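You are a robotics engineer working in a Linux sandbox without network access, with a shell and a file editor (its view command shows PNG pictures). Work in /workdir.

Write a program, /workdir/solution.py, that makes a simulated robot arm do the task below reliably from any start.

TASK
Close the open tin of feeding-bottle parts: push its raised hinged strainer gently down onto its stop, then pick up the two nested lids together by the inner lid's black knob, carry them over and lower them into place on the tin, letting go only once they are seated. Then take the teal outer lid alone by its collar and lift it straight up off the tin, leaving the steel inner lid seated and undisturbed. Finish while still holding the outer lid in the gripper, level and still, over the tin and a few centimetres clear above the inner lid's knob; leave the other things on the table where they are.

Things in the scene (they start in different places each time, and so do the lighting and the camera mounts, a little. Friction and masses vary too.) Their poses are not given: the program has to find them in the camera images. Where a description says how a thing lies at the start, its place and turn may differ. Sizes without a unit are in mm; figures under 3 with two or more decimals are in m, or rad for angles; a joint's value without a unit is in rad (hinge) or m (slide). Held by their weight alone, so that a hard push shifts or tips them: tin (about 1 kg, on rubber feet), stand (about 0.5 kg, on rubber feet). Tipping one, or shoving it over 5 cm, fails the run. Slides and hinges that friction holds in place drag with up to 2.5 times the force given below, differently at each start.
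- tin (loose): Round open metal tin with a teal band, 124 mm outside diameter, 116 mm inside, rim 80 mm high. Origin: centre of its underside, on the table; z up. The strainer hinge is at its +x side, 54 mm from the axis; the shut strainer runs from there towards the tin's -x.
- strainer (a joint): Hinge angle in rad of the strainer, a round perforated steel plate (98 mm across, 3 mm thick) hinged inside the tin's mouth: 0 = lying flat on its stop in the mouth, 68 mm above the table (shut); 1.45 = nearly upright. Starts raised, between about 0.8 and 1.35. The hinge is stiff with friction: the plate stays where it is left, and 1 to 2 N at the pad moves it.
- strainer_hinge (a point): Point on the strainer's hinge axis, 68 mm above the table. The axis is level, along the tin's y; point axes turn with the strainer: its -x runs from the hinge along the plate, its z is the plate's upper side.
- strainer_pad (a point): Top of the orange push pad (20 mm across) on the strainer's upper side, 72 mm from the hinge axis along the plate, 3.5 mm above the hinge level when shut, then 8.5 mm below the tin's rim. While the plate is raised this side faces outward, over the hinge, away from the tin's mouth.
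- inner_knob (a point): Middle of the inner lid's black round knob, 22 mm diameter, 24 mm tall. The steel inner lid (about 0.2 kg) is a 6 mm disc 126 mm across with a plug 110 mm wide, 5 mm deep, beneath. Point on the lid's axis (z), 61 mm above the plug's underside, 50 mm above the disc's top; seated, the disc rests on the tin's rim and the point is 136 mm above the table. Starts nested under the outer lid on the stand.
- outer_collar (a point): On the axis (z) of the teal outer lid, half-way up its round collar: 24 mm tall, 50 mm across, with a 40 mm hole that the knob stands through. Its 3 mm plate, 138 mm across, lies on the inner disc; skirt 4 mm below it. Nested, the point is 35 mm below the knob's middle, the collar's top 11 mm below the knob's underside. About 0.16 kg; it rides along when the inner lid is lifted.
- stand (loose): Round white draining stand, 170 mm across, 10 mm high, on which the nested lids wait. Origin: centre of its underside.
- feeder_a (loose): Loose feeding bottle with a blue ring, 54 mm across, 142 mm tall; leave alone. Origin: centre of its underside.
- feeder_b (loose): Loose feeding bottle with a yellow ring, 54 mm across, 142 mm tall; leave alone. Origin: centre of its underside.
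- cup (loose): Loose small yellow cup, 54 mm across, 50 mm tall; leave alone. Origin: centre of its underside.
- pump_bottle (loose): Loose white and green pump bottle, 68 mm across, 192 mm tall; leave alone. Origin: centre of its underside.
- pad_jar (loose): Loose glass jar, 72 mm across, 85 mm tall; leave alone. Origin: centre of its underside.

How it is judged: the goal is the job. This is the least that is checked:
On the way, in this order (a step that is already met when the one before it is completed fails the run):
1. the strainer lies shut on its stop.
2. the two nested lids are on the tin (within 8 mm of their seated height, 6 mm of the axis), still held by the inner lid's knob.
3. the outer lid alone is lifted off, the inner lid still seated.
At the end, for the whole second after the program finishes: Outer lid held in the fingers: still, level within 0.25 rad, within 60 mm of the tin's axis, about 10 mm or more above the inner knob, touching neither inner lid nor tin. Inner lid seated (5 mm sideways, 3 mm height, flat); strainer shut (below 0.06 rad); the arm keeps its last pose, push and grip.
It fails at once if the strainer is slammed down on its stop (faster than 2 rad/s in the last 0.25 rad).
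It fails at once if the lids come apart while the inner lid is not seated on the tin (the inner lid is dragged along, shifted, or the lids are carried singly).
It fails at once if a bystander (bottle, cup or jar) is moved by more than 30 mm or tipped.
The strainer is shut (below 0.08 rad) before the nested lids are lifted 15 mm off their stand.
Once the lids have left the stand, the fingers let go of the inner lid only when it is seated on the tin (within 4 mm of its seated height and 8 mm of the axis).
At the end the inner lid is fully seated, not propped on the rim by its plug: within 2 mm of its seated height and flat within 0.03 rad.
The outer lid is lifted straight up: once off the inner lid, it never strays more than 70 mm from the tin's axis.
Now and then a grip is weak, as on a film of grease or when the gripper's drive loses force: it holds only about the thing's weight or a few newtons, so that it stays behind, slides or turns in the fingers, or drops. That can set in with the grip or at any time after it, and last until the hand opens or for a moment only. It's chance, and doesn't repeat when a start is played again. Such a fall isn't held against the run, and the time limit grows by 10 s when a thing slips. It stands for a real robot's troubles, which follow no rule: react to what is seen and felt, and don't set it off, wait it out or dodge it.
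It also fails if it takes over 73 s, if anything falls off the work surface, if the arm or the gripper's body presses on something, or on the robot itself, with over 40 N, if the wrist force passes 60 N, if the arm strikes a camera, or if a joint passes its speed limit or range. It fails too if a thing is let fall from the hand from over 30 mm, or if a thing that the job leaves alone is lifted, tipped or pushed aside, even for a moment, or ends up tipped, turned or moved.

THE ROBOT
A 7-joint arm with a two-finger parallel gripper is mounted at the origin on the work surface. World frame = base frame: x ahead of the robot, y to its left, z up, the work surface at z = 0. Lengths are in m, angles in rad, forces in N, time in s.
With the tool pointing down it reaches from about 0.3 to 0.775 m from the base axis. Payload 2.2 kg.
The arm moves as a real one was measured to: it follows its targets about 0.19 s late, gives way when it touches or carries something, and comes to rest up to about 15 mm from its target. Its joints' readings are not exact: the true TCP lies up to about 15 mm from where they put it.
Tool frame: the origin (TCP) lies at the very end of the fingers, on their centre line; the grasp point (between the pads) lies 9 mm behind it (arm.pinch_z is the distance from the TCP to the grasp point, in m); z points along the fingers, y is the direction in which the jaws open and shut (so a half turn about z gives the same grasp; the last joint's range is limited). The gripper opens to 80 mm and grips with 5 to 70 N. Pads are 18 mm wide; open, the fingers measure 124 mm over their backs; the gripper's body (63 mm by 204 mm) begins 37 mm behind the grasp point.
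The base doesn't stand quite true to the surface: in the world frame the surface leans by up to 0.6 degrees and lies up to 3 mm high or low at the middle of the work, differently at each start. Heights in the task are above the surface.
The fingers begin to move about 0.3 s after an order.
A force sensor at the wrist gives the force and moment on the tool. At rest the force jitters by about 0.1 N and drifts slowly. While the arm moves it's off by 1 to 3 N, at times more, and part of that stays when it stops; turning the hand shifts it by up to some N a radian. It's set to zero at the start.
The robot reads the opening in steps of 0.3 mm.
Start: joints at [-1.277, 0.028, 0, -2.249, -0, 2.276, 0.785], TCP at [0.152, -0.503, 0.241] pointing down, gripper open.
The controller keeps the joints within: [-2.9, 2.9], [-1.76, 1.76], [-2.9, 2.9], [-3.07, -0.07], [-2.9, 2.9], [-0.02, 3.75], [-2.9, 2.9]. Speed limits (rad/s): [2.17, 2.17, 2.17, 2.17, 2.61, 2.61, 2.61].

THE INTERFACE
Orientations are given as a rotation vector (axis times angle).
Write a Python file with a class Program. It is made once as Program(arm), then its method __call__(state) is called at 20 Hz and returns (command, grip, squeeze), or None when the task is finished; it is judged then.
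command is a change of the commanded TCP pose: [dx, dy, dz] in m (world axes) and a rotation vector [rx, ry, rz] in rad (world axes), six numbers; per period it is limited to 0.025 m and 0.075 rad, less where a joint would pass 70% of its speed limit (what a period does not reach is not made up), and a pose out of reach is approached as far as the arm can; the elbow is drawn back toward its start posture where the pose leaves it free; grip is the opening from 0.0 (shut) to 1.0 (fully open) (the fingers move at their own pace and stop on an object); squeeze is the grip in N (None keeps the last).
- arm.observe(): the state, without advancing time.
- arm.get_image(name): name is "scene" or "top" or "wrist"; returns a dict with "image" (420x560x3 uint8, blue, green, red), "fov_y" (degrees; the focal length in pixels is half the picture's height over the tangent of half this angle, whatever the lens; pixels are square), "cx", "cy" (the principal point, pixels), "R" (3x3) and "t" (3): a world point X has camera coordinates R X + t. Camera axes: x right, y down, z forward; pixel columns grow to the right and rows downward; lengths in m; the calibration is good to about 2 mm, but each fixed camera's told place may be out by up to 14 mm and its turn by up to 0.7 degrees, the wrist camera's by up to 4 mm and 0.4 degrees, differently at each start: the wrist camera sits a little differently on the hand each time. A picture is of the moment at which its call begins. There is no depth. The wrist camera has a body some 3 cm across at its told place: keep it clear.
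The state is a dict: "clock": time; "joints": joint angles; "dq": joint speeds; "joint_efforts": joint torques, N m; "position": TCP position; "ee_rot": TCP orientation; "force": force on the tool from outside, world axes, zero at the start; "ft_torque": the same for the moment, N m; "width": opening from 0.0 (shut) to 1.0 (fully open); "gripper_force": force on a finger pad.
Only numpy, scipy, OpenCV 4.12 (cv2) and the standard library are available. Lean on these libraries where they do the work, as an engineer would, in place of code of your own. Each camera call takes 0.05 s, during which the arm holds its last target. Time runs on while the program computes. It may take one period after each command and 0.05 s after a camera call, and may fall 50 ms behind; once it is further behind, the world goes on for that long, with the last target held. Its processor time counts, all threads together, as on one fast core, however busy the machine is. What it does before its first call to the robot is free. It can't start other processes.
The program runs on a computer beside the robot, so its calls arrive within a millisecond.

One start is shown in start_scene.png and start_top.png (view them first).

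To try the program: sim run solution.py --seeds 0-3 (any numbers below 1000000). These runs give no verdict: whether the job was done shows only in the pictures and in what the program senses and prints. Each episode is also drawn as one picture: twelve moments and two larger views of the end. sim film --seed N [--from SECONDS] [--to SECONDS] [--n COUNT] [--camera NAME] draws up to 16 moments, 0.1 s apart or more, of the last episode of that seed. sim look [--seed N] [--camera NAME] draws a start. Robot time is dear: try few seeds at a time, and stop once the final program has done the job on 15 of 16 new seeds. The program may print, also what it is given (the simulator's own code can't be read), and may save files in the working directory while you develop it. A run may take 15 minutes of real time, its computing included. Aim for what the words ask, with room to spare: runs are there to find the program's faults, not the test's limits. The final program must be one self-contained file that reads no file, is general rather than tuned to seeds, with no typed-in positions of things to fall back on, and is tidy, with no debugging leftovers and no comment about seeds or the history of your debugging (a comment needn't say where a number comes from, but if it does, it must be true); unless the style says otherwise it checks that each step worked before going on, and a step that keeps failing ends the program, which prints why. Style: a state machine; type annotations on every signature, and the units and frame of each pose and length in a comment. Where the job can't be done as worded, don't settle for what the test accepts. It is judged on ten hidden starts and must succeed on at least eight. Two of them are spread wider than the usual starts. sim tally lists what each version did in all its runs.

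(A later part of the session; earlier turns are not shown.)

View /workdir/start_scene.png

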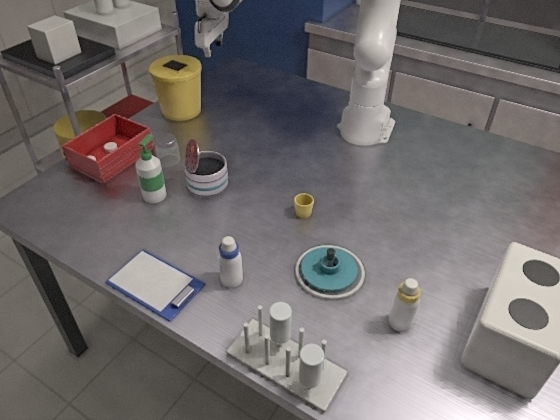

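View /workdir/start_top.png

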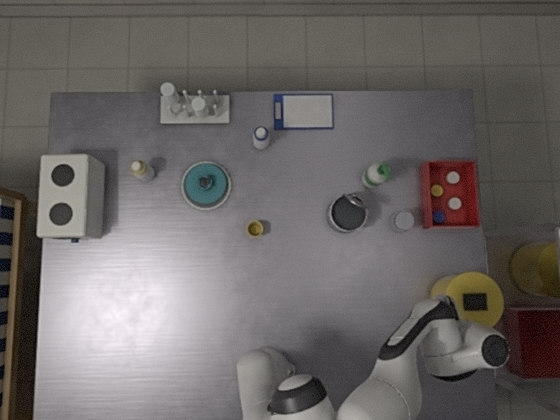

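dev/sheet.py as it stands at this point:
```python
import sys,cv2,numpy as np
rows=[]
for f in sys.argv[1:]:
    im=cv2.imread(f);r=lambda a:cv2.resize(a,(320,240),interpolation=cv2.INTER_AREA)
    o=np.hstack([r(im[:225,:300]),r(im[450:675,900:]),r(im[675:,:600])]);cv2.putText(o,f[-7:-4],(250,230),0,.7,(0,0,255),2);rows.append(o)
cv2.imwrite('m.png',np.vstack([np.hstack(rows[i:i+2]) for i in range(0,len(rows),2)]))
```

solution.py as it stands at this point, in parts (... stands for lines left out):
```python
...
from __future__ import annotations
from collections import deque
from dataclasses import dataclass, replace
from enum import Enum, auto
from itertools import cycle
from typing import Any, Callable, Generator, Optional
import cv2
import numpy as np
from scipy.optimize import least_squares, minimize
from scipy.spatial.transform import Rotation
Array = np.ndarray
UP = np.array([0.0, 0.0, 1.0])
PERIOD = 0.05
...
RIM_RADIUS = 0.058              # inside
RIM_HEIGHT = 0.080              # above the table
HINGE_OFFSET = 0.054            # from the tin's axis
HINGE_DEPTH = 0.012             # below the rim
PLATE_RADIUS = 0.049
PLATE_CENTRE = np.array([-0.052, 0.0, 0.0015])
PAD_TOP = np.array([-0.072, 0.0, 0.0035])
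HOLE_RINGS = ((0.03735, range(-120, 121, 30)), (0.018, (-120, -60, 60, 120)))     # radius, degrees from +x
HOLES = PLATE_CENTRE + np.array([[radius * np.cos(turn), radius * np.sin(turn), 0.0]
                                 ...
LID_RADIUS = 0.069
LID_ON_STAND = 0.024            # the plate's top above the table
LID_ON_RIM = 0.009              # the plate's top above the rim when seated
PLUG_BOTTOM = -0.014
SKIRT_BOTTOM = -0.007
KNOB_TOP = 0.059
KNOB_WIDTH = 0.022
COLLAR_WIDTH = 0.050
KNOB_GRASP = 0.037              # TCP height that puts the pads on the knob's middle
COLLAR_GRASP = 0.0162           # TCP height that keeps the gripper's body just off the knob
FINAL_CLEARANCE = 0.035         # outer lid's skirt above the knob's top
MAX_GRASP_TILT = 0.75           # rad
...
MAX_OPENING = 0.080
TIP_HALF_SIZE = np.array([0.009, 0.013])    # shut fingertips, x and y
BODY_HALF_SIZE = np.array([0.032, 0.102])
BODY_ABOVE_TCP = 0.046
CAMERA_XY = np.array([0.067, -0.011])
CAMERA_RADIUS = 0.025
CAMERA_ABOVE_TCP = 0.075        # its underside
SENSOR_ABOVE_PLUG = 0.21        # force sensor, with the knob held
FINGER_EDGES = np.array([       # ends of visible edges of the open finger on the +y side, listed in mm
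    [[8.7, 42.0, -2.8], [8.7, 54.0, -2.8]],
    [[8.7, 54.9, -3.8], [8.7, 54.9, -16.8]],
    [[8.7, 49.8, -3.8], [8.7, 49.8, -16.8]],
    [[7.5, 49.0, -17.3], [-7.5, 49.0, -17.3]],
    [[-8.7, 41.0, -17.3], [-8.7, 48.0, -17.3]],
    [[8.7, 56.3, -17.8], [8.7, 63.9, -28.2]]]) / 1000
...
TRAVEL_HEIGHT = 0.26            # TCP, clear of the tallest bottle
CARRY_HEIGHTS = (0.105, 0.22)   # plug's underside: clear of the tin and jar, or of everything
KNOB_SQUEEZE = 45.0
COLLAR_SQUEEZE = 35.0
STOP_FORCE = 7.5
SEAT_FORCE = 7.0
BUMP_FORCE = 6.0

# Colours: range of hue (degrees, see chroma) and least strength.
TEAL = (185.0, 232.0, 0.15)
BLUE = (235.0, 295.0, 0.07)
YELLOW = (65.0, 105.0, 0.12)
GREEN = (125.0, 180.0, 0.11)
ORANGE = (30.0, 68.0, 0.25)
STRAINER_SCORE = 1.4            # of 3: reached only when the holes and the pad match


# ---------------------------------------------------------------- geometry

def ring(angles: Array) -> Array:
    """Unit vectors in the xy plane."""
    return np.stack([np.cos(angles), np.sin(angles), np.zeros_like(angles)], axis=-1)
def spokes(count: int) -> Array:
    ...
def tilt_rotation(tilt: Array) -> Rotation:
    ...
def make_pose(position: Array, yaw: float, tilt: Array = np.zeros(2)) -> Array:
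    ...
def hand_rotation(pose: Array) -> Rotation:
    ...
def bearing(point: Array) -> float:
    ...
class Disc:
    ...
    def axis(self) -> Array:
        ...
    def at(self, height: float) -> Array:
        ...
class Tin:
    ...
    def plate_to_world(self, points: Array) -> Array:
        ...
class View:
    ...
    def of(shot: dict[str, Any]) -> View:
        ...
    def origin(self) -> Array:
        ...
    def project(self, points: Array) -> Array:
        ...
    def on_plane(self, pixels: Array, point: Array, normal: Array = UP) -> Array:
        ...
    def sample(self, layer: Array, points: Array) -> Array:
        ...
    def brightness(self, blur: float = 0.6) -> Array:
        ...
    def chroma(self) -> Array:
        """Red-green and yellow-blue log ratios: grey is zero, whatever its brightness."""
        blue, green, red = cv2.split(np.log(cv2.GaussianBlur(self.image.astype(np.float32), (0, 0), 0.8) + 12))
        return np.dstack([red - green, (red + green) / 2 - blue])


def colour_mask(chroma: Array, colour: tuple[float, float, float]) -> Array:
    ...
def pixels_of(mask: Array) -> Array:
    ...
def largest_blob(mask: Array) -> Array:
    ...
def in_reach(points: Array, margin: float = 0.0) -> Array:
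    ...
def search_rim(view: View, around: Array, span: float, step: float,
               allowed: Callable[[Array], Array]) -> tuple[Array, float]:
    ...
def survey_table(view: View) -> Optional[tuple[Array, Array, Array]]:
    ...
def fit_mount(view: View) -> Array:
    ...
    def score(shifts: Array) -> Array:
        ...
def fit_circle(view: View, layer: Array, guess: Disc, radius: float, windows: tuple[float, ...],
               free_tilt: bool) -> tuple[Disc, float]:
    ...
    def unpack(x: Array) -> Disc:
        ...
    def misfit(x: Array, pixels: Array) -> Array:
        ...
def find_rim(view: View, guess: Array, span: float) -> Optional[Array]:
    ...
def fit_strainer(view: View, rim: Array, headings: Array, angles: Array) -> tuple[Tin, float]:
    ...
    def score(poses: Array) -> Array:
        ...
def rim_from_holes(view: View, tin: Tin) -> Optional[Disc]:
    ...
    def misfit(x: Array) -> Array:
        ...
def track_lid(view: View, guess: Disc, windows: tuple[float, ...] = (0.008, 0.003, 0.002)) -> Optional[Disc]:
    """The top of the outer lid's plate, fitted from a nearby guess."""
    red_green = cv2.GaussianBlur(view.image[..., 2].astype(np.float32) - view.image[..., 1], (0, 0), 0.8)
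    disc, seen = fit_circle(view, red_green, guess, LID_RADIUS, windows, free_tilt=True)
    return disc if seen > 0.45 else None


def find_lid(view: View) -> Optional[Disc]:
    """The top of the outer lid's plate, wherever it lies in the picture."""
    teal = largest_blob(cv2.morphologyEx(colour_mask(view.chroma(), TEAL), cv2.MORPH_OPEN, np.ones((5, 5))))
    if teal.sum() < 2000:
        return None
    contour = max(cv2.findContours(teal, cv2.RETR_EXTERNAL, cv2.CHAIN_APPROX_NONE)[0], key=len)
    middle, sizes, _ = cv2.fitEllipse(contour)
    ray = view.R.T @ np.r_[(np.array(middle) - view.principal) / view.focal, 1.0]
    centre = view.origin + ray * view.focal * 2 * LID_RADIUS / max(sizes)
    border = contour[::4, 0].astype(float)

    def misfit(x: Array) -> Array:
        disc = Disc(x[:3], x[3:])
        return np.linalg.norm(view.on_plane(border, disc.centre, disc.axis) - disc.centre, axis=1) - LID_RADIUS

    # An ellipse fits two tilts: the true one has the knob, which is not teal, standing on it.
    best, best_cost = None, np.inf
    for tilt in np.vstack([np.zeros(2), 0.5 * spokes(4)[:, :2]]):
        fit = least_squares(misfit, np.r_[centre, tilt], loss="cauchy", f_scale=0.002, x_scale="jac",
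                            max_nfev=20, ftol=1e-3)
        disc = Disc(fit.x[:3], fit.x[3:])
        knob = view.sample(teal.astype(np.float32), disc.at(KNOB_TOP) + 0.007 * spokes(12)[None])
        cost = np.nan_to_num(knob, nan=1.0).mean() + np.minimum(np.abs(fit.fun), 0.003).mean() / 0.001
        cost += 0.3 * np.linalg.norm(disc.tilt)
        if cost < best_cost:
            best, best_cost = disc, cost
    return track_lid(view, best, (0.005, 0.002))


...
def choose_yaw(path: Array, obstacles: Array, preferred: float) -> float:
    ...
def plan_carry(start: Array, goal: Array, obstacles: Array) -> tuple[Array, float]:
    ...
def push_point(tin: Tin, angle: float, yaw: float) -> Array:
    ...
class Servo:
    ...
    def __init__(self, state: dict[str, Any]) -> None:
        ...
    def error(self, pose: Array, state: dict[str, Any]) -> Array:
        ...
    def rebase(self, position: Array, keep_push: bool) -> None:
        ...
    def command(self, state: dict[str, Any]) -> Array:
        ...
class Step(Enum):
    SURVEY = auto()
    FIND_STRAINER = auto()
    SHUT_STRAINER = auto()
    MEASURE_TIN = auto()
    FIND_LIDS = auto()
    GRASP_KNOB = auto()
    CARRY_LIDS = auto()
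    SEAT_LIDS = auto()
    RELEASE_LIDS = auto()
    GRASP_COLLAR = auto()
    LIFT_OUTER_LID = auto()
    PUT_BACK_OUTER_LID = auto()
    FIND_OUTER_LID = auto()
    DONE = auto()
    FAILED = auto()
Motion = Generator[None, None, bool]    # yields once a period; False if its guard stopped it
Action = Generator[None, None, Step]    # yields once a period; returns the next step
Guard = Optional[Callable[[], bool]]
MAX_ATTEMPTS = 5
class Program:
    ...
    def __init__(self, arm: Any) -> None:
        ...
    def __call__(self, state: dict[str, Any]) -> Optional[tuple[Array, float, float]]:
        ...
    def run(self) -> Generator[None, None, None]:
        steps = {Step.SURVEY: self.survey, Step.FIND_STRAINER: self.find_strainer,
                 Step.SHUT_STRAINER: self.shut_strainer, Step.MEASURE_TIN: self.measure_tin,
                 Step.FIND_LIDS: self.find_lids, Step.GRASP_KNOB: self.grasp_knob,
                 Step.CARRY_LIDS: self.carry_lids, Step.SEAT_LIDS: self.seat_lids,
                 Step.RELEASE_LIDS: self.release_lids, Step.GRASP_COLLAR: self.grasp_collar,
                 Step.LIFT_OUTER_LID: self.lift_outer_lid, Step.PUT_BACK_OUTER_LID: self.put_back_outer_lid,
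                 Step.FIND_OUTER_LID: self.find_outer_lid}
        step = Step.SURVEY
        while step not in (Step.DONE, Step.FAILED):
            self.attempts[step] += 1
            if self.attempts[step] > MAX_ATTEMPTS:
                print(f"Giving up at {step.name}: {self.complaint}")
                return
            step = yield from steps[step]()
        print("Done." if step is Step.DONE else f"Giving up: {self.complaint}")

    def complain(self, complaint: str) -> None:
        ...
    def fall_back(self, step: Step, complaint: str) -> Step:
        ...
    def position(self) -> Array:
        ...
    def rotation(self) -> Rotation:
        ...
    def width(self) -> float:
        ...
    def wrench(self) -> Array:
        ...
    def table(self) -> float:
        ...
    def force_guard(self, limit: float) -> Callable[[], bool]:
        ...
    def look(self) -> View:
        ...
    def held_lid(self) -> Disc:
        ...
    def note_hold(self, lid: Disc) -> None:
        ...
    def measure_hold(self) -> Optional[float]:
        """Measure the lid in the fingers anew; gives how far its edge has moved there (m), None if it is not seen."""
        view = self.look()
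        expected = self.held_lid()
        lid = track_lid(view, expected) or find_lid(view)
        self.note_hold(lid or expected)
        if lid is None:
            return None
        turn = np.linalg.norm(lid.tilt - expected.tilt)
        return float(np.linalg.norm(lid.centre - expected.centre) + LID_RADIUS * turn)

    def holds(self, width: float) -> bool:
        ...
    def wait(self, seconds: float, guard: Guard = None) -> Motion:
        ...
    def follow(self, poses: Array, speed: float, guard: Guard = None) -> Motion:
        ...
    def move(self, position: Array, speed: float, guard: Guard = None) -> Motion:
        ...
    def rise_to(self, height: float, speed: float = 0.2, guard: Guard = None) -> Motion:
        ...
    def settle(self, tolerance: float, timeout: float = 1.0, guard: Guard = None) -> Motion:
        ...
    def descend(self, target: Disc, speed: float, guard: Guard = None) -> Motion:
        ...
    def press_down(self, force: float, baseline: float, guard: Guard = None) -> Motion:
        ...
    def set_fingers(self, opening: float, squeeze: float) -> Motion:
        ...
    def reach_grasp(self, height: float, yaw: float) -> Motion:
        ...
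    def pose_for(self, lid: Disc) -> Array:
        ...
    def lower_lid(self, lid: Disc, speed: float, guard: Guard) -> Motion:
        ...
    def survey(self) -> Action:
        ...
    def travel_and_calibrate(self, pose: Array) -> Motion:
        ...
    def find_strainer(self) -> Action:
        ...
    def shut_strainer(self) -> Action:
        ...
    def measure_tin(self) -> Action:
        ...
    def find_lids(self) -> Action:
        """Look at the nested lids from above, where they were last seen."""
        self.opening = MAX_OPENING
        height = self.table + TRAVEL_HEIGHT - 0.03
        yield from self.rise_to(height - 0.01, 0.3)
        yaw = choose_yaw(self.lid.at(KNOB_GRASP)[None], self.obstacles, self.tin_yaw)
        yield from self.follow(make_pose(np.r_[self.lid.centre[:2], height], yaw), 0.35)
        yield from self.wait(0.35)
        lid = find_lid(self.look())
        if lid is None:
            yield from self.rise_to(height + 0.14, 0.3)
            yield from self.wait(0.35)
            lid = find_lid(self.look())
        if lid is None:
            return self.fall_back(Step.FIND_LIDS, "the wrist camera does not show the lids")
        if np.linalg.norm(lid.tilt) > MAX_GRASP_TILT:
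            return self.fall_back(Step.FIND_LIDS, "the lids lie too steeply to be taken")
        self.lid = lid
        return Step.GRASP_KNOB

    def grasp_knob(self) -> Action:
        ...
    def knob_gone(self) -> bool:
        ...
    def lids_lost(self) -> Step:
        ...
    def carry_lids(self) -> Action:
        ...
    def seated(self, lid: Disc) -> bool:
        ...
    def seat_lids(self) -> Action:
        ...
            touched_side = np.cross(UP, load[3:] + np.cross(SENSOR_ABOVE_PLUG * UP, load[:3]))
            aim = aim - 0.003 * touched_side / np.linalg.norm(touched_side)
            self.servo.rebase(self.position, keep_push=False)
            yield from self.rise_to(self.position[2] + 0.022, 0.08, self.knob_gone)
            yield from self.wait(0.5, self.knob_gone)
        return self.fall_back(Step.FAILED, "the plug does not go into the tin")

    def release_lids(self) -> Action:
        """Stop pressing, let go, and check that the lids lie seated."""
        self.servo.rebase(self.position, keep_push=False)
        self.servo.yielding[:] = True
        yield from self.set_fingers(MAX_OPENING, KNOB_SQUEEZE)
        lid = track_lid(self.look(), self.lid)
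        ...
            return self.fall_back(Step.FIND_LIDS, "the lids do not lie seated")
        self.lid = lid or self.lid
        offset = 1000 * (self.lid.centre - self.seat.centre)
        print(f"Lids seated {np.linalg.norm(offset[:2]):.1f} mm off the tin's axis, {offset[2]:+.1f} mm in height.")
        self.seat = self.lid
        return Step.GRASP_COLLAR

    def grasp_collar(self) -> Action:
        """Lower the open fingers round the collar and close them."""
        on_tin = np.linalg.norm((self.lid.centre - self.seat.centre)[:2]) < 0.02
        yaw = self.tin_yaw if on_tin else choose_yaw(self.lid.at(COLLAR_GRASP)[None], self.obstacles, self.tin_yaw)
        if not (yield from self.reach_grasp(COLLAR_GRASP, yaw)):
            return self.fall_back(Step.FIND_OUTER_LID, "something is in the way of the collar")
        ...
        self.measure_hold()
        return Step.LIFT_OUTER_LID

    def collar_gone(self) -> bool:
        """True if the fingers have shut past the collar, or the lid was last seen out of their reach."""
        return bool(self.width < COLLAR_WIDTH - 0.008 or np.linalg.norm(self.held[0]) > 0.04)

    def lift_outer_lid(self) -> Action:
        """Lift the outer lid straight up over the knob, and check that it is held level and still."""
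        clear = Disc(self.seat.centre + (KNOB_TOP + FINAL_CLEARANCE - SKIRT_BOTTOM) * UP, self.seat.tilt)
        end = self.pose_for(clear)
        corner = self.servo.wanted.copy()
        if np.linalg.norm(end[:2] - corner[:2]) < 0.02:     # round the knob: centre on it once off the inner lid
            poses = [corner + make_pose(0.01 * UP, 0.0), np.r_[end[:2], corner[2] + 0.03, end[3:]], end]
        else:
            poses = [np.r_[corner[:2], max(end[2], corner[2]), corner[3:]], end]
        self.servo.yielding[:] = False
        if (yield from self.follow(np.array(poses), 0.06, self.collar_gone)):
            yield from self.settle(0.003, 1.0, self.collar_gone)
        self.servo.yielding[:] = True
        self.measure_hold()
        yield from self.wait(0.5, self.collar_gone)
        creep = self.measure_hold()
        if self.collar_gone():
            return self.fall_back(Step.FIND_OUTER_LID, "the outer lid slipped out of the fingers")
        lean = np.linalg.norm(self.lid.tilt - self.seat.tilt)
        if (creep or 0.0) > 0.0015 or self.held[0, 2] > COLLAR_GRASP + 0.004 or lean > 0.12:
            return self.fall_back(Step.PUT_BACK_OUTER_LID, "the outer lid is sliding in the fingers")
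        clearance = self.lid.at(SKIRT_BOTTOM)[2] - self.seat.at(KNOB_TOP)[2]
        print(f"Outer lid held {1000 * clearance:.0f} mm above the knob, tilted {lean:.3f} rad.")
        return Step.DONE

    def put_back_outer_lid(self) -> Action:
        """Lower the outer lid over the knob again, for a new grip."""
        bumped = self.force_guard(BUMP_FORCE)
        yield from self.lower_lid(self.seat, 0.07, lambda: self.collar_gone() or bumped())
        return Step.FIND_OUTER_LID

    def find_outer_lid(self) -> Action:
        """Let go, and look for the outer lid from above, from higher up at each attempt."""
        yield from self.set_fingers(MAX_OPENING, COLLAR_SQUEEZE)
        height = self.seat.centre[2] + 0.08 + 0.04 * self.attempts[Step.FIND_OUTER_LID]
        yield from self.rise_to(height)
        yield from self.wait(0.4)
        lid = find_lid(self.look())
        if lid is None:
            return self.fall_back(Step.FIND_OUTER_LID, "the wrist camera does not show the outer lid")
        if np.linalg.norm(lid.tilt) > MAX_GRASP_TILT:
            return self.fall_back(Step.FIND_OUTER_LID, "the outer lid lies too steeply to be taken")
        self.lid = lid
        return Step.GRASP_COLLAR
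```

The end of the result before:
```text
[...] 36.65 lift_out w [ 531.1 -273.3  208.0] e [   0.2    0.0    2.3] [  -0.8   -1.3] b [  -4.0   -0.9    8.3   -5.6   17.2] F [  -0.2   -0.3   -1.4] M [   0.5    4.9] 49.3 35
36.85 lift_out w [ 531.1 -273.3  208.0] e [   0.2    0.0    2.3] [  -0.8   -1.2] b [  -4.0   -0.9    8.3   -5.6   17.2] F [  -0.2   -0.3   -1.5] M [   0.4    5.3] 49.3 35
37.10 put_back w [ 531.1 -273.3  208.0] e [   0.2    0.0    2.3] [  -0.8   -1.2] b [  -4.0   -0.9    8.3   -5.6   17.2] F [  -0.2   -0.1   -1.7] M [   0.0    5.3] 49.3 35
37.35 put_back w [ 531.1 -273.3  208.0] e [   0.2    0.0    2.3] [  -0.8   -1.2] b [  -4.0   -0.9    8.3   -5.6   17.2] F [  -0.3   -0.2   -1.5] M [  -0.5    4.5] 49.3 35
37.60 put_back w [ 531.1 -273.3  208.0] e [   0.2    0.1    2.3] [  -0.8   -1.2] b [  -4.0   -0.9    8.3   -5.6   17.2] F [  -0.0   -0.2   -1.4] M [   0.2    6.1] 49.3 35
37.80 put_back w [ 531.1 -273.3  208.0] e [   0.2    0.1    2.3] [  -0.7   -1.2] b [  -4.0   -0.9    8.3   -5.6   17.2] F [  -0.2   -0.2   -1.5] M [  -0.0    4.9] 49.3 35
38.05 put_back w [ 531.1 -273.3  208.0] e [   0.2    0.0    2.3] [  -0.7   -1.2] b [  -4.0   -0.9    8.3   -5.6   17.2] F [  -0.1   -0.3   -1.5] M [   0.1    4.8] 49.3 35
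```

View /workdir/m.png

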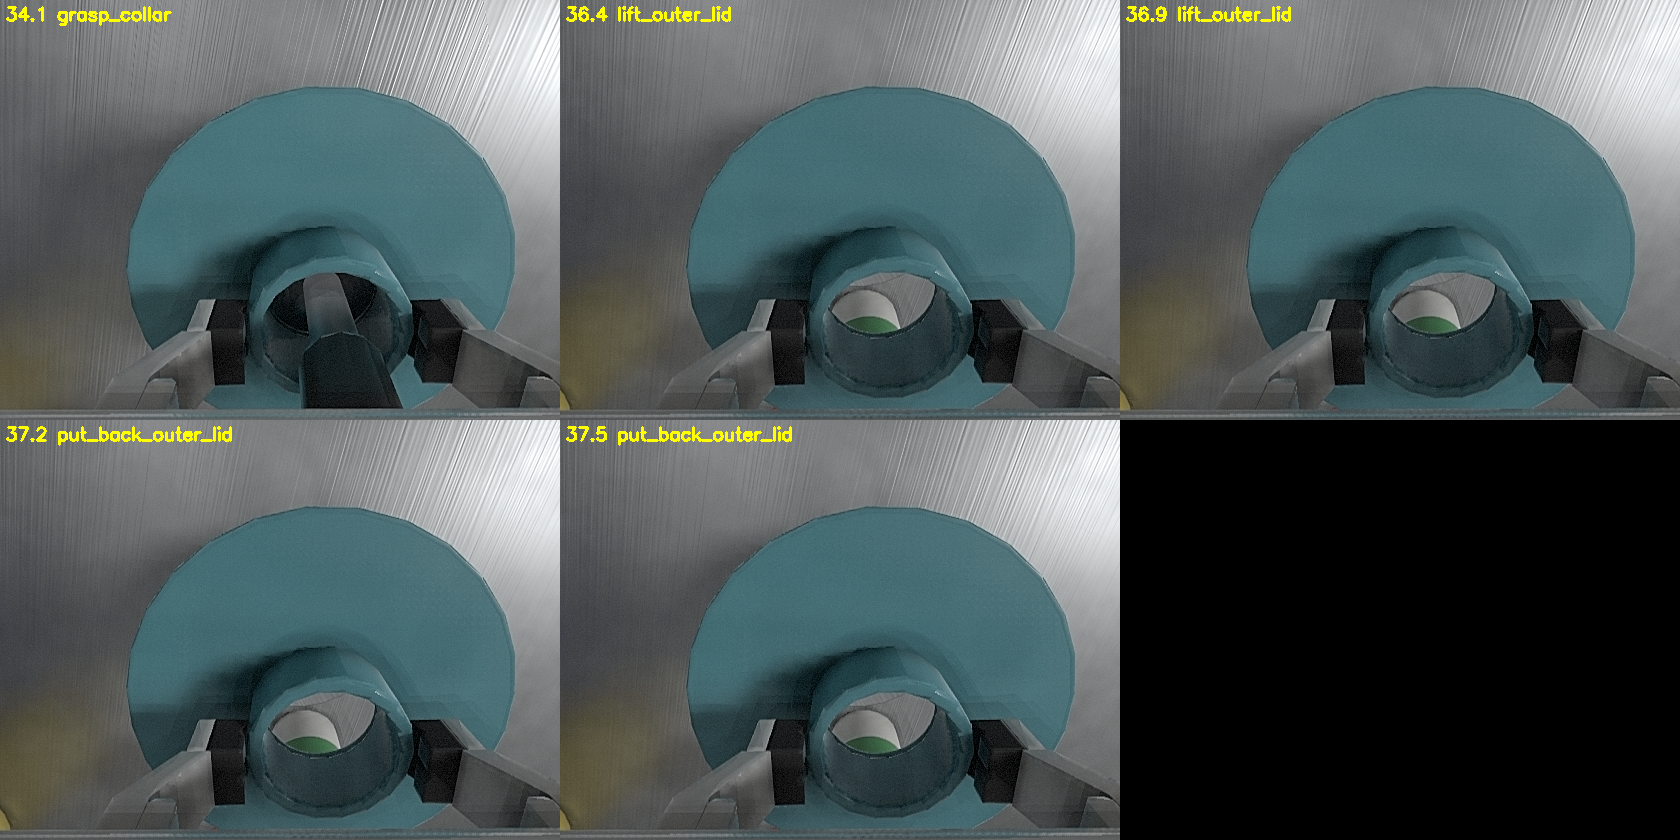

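```bash
cd /workdir; cat > dev/t5.py <<'E'
import sys,pickle,glob;sys.path.insert(0,'.')
from solution import *
np.set_printoptions(precision=0,suppress=True,linewidth=220)
rng=np.random.default_rng(0)
def tr(view,g,cut):
    rg=cv2.GaussianBlur(view.image[...,2].astype(np.float32)-view.image[...,1],(0,0),.8)
    if cut=='auto':
        teal=colour_mask(view.chroma(),TEAL);rg[max(np.flatnonzero(teal.sum(1)>15).max()-5,0):]=np.nan
    elif cut: rg[cut:]=np.nan
    return fit_circle(view,rg,g,LID_RADIUS,(.008,.003,.002),True)
res={}
for f in sorted(glob.glob('data/r_*.pkl')):
    log,pics=pickle.load(open(f,'rb'))
    for group in(('grasp_collar','lift_outer_lid','put_back_outer_lid'),('seat_lids','release_lids')):
        P=[p for p in pics if p[0]=='wrist' and p[1] in group and (.58<p[3]['width']<.64 if len(group)==3 else True)]
        if not P:continue
        line=f[7:-4]+' '+group[0][:6]
        for cut in(0,375,'auto'):
            T=[];S=[]
            for n,cur,c,st in P:
                R=Rotation.from_rotvec(st['ee_rot']);v=View.of(c);v=replace(v,R=v.R@R.as_matrix()@np.diag([1,-1,-1]),t=v.R@st['position']+v.t)
                d=find_lid(v)
                if d is None or d.centre[2]<-.05:continue
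                for k in range(3):
                    e,s=tr(v,Disc(d.centre+rng.normal(0,.0007,3),d.tilt*.5+rng.normal(0,.01,2)),cut);T.append(np.r_[e.tilt,e.centre[2]]*1e3);S.append(s)
            if T:
                T=np.array(T);line+=f' | {T.mean(0)} sd {T.std(0)} {min(S):.2f}';res.setdefault((group[0],cut),[]).append(np.r_[T.std(0),T.mean(0)])
        print(line)
np.set_printoptions(precision=1)
for k,v in res.items():print(k,np.mean(v,0),np.max(v,0)[:3])
E
python3 dev/t5.py
```

```text
-0.0053_0.5688 grasp_ | [-176.  898.  -26.] sd [0. 0. 0.] 0.78 | [-175.  897.  -26.] sd [0. 0. 0.] 0.74 | [-176.  899.  -26.] sd [0. 0. 0.] 0.78
-0.0053_0.5688 seat_l | [  6.   3. -34.] sd [4. 1. 0.] 0.72 | [  6.   2. -34.] sd [4. 1. 0.] 0.71 | [  7.   3. -34.] sd [4. 1. 0.] 0.70
-0.0080_0.5685 grasp_ | [-171.  927.  -32.] sd [ 7. 46.  2.] 0.36 | [-165.  849.  -29.] sd [1. 1. 0.] 0.74 | [-167.  893.  -31.] sd [ 5. 40.  2.] 0.33
-0.0080_0.5685 seat_l | [ -2.   5. -39.] sd [1. 4. 0.] 0.76 | [ -0.   7. -39.] sd [2. 4. 0.] 0.68 | [ -2.   5. -39.] sd [1. 4. 0.] 0.75
-0.0081_0.5591 grasp_ | [-160.  910.  -26.] sd [0. 0. 0.] 0.75 | [-160.  909.  -26.] sd [0. 2. 0.] 0.59 | [-220. 1253.  -26.] sd [170. 973.   0.] 0.74
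-0.0081_0.5591 seat_l | [  0.   2. -33.] sd [2. 3. 0.] 0.62 | [  0.   1. -33.] sd [2. 4. 0.] 0.62 | [  0.   2. -33.] sd [2. 4. 0.] 0.62
-0.0102_0.5815 grasp_ | [-189.  883.  -27.] sd [ 1. 11.  0.] 0.67 | [-189.  879.  -26.] sd [ 1. 10.  0.] 0.70 | [-189.  881.  -26.] sd [ 1. 10.  0.] 0.75
-0.0102_0.5815 seat_l | [  3.   4. -35.] sd [3. 4. 0.] 0.75 | [  3.   3. -35.] sd [3. 4. 0.] 0.71 | [  2.   3. -35.] sd [3. 4. 0.] 0.71
-0.0229_0.5600 grasp_ | [-183.  910.  -25.] sd [0. 0. 0.] 0.78 | [-183.  909.  -25.] sd [0. 0. 0.] 0.74 | [-183.  910.  -25.] sd [0. 0. 0.] 0.77
-0.0229_0.5600 seat_l | [ -5.  10. -33.] sd [ 3. 10.  3.] 0.73 | [ -5.  12. -33.] sd [3. 8. 3.] 0.65 | [ -5.  13. -33.] sd [3. 9. 3.] 0.70
-0.0237_0.5506 grasp_ | [-181.  929.  -32.] sd [ 6. 50.  2.] 0.31 | [-178.  840.  -28.] sd [1. 5. 0.] 0.72 | [-177.  885.  -30.] sd [ 3. 48.  2.] 0.33
-0.0237_0.5506 seat_l | [  1.   8. -37.] sd [4. 6. 0.] 0.73 | [  2.   7. -37.] sd [4. 6. 0.] 0.70 | [  1.   7. -37.] sd [4. 4. 0.] 0.72
-0.0250_0.5533 grasp_ | [-139.  875.  -25.] sd [1. 3. 0.] 0.60 | [  64. 1223.  -22.] sd [456. 789.   5.] 0.61 | [-139.  872.  -24.] sd [0. 0. 0.] 0.75
-0.0250_0.5533 seat_l | [ 10.   5. -34.] sd [10. 22.  3.] 0.73 | [ 10.   6. -34.] sd [10. 21.  3.] 0.69 | [ 10.   6. -34.] sd [10. 21.  3.] 0.70
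-0.0323_0.5583 grasp_ | [-128. 1447.  -25.] sd [ 371. 1115.    4.] 0.65 | [-220. 1105.  -25.] sd [149. 699.   4.] 0.60 | [-167.  870.  -27.] sd [ 1. 19.  1.] 0.44
-0.0323_0.5583 seat_l | [ -1.   2. -34.] sd [4. 2. 0.] 0.73 | [ -1.   3. -34.] sd [3. 3. 0.] 0.70 | [ -1.   2. -34.] sd [3. 3. 0.] 0.73
-0.0342_0.5568 grasp_ | [ -62. 1067.  -26.] sd [290. 587.   4.] 0.52 | [-194. 1144.  -27.] sd [146. 856.   0.] 0.72 | [-154.  900.  -27.] sd [12. 38.  2.] 0.31
-0.0342_0.5568 seat_l | [ 13.  18. -35.] sd [3. 3. 0.] 0.74 | [ 12.  19. -35.] sd [2. 3. 0.] 0.70 | [ 13.  19. -35.] sd [3. 3. 0.] 0.70
-0.0415_0.5348 grasp_ | [-174.  884.  -25.] sd [1. 3. 0.] 0.50 | [-174.  878.  -25.] sd [0. 0. 0.] 0.73 | [-176.  928.  -27.] sd [ 4. 68.  3.] 0.28
-0.0415_0.5348 seat_l | [  4.   2. -34.] sd [1. 6. 0.] 0.72 | [  4.   3. -34.] sd [1. 6. 0.] 0.70 | [  4.   3. -34.] sd [1. 6. 0.] 0.71
-0.0457_0.5710 grasp_ | [-142.  923.  -28.] sd [88. 55.  3.] 0.12 | [-175.  823.  -24.] sd [ 43. 200.   3.] 0.62 | [-147.  918.  -28.] sd [75. 48.  3.] 0.20
-0.0457_0.5710 seat_l | [  1.   3. -33.] sd [3. 5. 0.] 0.72 | [  0.  -0. -33.] sd [3. 4. 0.] 0.71 | [  0.  -1. -33.] sd [3. 4. 0.] 0.69
0.0105_0.5572 grasp_ | [-207.  901.  -28.] sd [94. 18.  2.] 0.28 | [-247.  847.  -27.] sd [137. 137.   4.] 0.18 | [-328.  837.  -28.] sd [172.  77.   1.] 0.13
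0.0105_0.5572 seat_l | [ -5.   7. -36.] sd [3. 6. 0.] 0.75 | [ -6.   6. -36.] sd [4. 6. 0.] 0.68 | [ -5.   7. -36.] sd [3. 6. 0.] 0.71
0.0131_0.5624 grasp_ | [-193.  889.  -27.] sd [1. 1. 0.] 0.78 | [-193.  886.  -27.] sd [0. 0. 0.] 0.72 | [-208.  925.  -28.] sd [22. 54.  2.] 0.28
0.0131_0.5624 seat_l | [ -4.  15. -33.] sd [2. 7. 0.] 0.76 | [ -4.  14. -33.] sd [2. 7. 0.] 0.70 | [ -4.  14. -33.] sd [2. 7. 0.] 0.71
0.0231_0.5514 grasp_ | [-198.  868.  -27.] sd [1. 6. 0.] 0.57 | [-198.  857.  -26.] sd [0. 0. 0.] 0.73 | [-198.  863.  -26.] sd [1. 4. 0.] 0.57
0.0231_0.5514 seat_l | [  8.   4. -37.] sd [3. 3. 0.] 0.72 | [  8.   2. -37.] sd [2. 2. 0.] 0.72 | [  8.   3. -37.] sd [3. 3. 0.] 0.72
('grasp_collar', 0) [  61.4  135.3    1.1 -164.5  950.7  -27. ] [ 370.5 1115.     3.9]
('grasp_collar', 375) [  66.9  192.9    1.2 -170.7  931.8  -26. ] [456.5 855.7   4.7]
('grasp_collar', 'auto') [  33.3   98.5    1.  -187.8  916.6  -27.1] [172.2 972.9   2.7]
('seat_lids', 0) [  3.5   5.9   0.5   2.1   6.2 -35. ] [10.3 21.9  2.9]
('seat_lids', 375) [  3.4   5.7   0.5   2.1   6.  -35. ] [10.1 21.   2.9]
('seat_lids', 'auto') [  3.4   5.6   0.5   2.1   6.1 -34.9] [10.2 21.4  2.9]
```

```bash
cd /workdir; python3 - <<'E'
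s=open('solution.py').read()
def rep(a,b,n=1):
    global s
    assert s.count(a)==n,(a,s.count(a))
    s=s.replace(a,b)
rep("def find_lid(view: View) -> Optional[Disc]:","def find_lid(view: View, knob_shows: bool) -> Optional[Disc]:")
rep("    # An ellipse fits two tilts: the true one has the knob, which is not teal, standing on it.\n","    # An ellipse fits two tilts: take the one with the knob, which is not teal, on its axis, or else the lesser.\n")
rep("""        knob = view.sample(teal.astype(np.float32), disc.at(KNOB_TOP) + 0.007 * spokes(12)[None])
        cost = np.nan_to_num(knob, nan=1.0).mean() + np.minimum(np.abs(fit.fun), 0.003).mean() / 0.001
        cost += 0.3 * np.linalg.norm(disc.tilt)
""","""        cost = np.minimum(np.abs(fit.fun), 0.003).mean() / 0.001 + np.linalg.norm(disc.tilt)
        if knob_shows:
            knob = view.sample(teal.astype(np.float32), disc.at(KNOB_TOP) + 0.007 * spokes(12)[None])
            cost += np.nan_to_num(knob, nan=1.0).mean()
""")
rep("or find_lid(view)","or find_lid(view, knob_shows=False)")
i=s.index("def find_outer_lid");s=s[:i].replace("find_lid(self.look())","find_lid(self.look(), knob_shows=True)")+s[i:].replace("find_lid(self.look())","find_lid(self.look(), knob_shows=False)")
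open('solution.py','w').write(s)
E
sed -i 's/d=find_lid(v)/d=find_lid(v,False)/' dev/t5.py; python3 dev/t5.py | grep -v seat_l
```

```text
-0.0053_0.5688 grasp_ | [  1.  -1. -13.] sd [1. 1. 0.] 0.67 | [ -0.   2. -13.] sd [0. 1. 0.] 0.61 | [  0.  -0. -13.] sd [1. 0. 0.] 0.65
-0.0080_0.5685 grasp_ | [ -3.  -3. -17.] sd [1. 1. 0.] 0.62 | [ -2.  -1. -17.] sd [1. 0. 0.] 0.60 | [ -2.  -3. -17.] sd [1. 1. 0.] 0.62
-0.0081_0.5591 grasp_ | [ -1.   0. -13.] sd [1. 0. 0.] 0.63 | [ -0.   4. -12.] sd [0. 1. 0.] 0.59 | [ -0.   4. -12.] sd [0. 0. 0.] 0.62
-0.0102_0.5815 grasp_ | [ -1.  -3. -14.] sd [1. 1. 0.] 0.68 | [  1.   4. -14.] sd [1. 1. 0.] 0.60 | [ -1.  -2. -14.] sd [1. 2. 0.] 0.64
-0.0229_0.5600 grasp_ | [-15.   6. -11.] sd [0. 0. 0.] 0.65 | [-15.  10. -11.] sd [0. 0. 0.] 0.60 | [-15.   5. -11.] sd [0. 0. 0.] 0.63
-0.0237_0.5506 grasp_ | [  1.  -4. -16.] sd [1. 1. 0.] 0.61 | [  0.  -4. -16.] sd [1. 2. 0.] 0.59 | [  0.  -5. -16.] sd [1. 1. 0.] 0.61
-0.0250_0.5533 grasp_ | [ 11.  27. -12.] sd [0. 0. 0.] 0.66 | [ 12.  33. -12.] sd [1. 1. 0.] 0.60 | [ 12.  29. -12.] sd [1. 1. 0.] 0.62
-0.0323_0.5583 grasp_ | [ -3.  -4. -14.] sd [0. 0. 0.] 0.64 | [ -2.   5. -14.] sd [0. 0. 0.] 0.59 | [ -2.  -1. -14.] sd [0. 1. 0.] 0.62
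-0.0342_0.5568 grasp_ | [  4.   1. -14.] sd [4. 6. 0.] 0.68 | [  3.   6. -14.] sd [4. 5. 0.] 0.60 | [  4.   0. -14.] sd [4. 6. 0.] 0.66
-0.0415_0.5348 grasp_ | [  0.  -2. -12.] sd [0. 0. 0.] 0.64 | [  1.   3. -12.] sd [0. 1. 0.] 0.60 | [  0.  -2. -12.] sd [0. 0. 0.] 0.64
-0.0457_0.5710 grasp_ | [  1.  -2. -12.] sd [0. 0. 0.] 0.68 | [  1.  -2. -12.] sd [0. 1. 0.] 0.61 | [ -1.  -3. -12.] sd [0. 1. 0.] 0.67
0.0105_0.5572 grasp_ | [ -1.  -0. -15.] sd [0. 1. 0.] 0.69 | [ -1.   4. -15.] sd [0. 0. 0.] 0.61 | [ -0.  -0. -15.] sd [0. 1. 0.] 0.66
0.0131_0.5624 grasp_ | [  0. -12. -14.] sd [0. 0. 0.] 0.71 | [  1.  -6. -14.] sd [1. 0. 0.] 0.61 | [  1. -11. -14.] sd [0. 0. 0.] 0.68
0.0231_0.5514 grasp_ | [ -4. -39. -14.] sd [ 3. 29.  1.] 0.54 | [  0.   1. -14.] sd [0. 0. 0.] 0.61 | [ -1. -10. -14.] sd [ 0. 15.  0.] 0.51
('grasp_collar', 0) [  0.9   3.    0.1  -0.8  -2.6 -13.7] [ 4.3 29.2  0.6]
('grasp_collar', 375) [  0.8   1.    0.1   0.    4.2 -13.7] [4.4 5.2 0.4]
('grasp_collar', 'auto') [  0.7   2.    0.1  -0.4   0.  -13.7] [ 4.1 14.9  0.4]
```

```bash
cd /workdir; python3 - <<'E'
s=open('solution.py').read()
def rep(a,b,n=1):
    global s
    assert s.count(a)==n,(a,s.count(a))
    s=s.replace(a,b)
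rep("""(0, 0), 0.8)
    disc, seen = fit_circle(view, red_green""","""(0, 0), 0.8)
    red_green[BODY_ROW:] = np.nan
    disc, seen = fit_circle(view, red_green""")
rep("STRAINER_SCORE = 1.4 ","BODY_ROW = 372                  # below this row the gripper's body may show in a wrist picture\nSTRAINER_SCORE = 1.4 ")
rep("ORANGE = (30.0, 68.0, 0.25)\n","ORANGE = (30.0, 68.0, 0.25)\n\n")
rep("""        if lid is None:
            return None
        turn = np.linalg.norm(lid.tilt - expected.tilt)
        return float(np.linalg.norm(lid.centre - expected.centre) + LID_RADIUS * turn)""","""        return None if lid is None else float(np.linalg.norm(lid.centre - expected.centre))""")
rep("gives how far its edge has moved there","gives how far it has moved there")
rep("(creep or 0.0) > 0.0015","(creep or 0.0) > 0.002")
open('solution.py','w').write(s)
E
awk 'length>120' solution.py; sim run solution.py --seeds 112 | grep -v drawn;  sim run solution.py --seeds 200-207 | tee out.txt | grep -v -e drawn -e printed; python3 dev/sheet.py $(grep -o '/workdir/pics/film[^ ]*' out.txt)
```

View /workdir/m.png

```text
seed 112: ran (38.2 s, 0.05 s of it while the program computed)
  peaks (forces smoothed over 0.04 s; joint_speed as a share of its limit): {'wrist_N': 7.61, 'joint_speed': 0.51}
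  printed:
    Lids seated 0.8 mm off the tin's axis, +0.0 mm in height.
    Outer lid held 37 mm above the knob, tilted 0.002 rad.
    Done.
1 run
seed 200: ran (36.98 s, 0.07 s of it while the program computed)
  peaks (forces smoothed over 0.04 s; joint_speed as a share of its limit): {'wrist_N': 7.92, 'joint_speed': 0.44}
    Lids seated 1.2 mm off the tin's axis, +0.2 mm in height.
    Outer lid held 38 mm above the knob, tilted 0.005 rad.
    Done.
seed 201: ran (36.97 s, 0.07 s of it while the program computed)
  peaks (forces smoothed over 0.04 s; joint_speed as a share of its limit): {'wrist_N': 8.75, 'joint_speed': 0.5}
    Lids seated 1.0 mm off the tin's axis, -0.1 mm in height.
    Outer lid held 38 mm above the knob, tilted 0.003 rad.
    Done.
seed 202: ran (37.43 s, 0.08 s of it while the program computed)
  peaks (forces smoothed over 0.04 s; joint_speed as a share of its limit): {'wrist_N': 10.79, 'joint_speed': 0.48}
    Lids seated 1.6 mm off the tin's axis, +0.2 mm in height.
    Outer lid held 37 mm above the knob, tilted 0.002 rad.
    Done.
seed 203: ran (37.63 s, 0.07 s of it while the program computed)
  peaks (forces smoothed over 0.04 s; joint_speed as a share of its limit): {'wrist_N': 8.97, 'joint_speed': 0.46}
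    Lids seated 0.3 mm off the tin's axis, -0.2 mm in height.
    Outer lid held 37 mm above the knob, tilted 0.001 rad.
    Done.
seed 204: ran (38.65 s)
  peaks (forces smoothed over 0.04 s; joint_speed as a share of its limit): {'wrist_N': 8.9, 'joint_speed': 0.46}
    Lids seated 0.7 mm off the tin's axis, -0.1 mm in height.
    Outer lid held 37 mm above the knob, tilted 0.001 rad.
    Done.
seed 205: ran (35.95 s)
  peaks (forces smoothed over 0.04 s; joint_speed as a share of its limit): {'wrist_N': 9.23, 'joint_speed': 0.47}
    Lids seated 1.5 mm off the tin's axis, -0.2 mm in height.
    Outer lid held 37 mm above the knob, tilted 0.003 rad.
    Done.
seed 206: ran (36.92 s, 0.07 s of it while the program computed)
  peaks (forces smoothed over 0.04 s; joint_speed as a share of its limit): {'wrist_N': 9.23, 'joint_speed': 0.5}
    Lids seated 1.5 mm off the tin's axis, -0.1 mm in height.
    Outer lid held 37 mm above the knob, tilted 0.003 rad.
    Done.
seed 207: ran (36.3 s, 0.05 s of it while the program computed)
  peaks (forces smoothed over 0.04 s; joint_speed as a share of its limit): {'wrist_N': 8.34, 'joint_speed': 0.7}
    Lids seated 2.1 mm off the tin's axis, +0.0 mm in height.
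    Outer lid held 37 mm above the knob, tilted 0.002 rad.
    Done.
8 run
```

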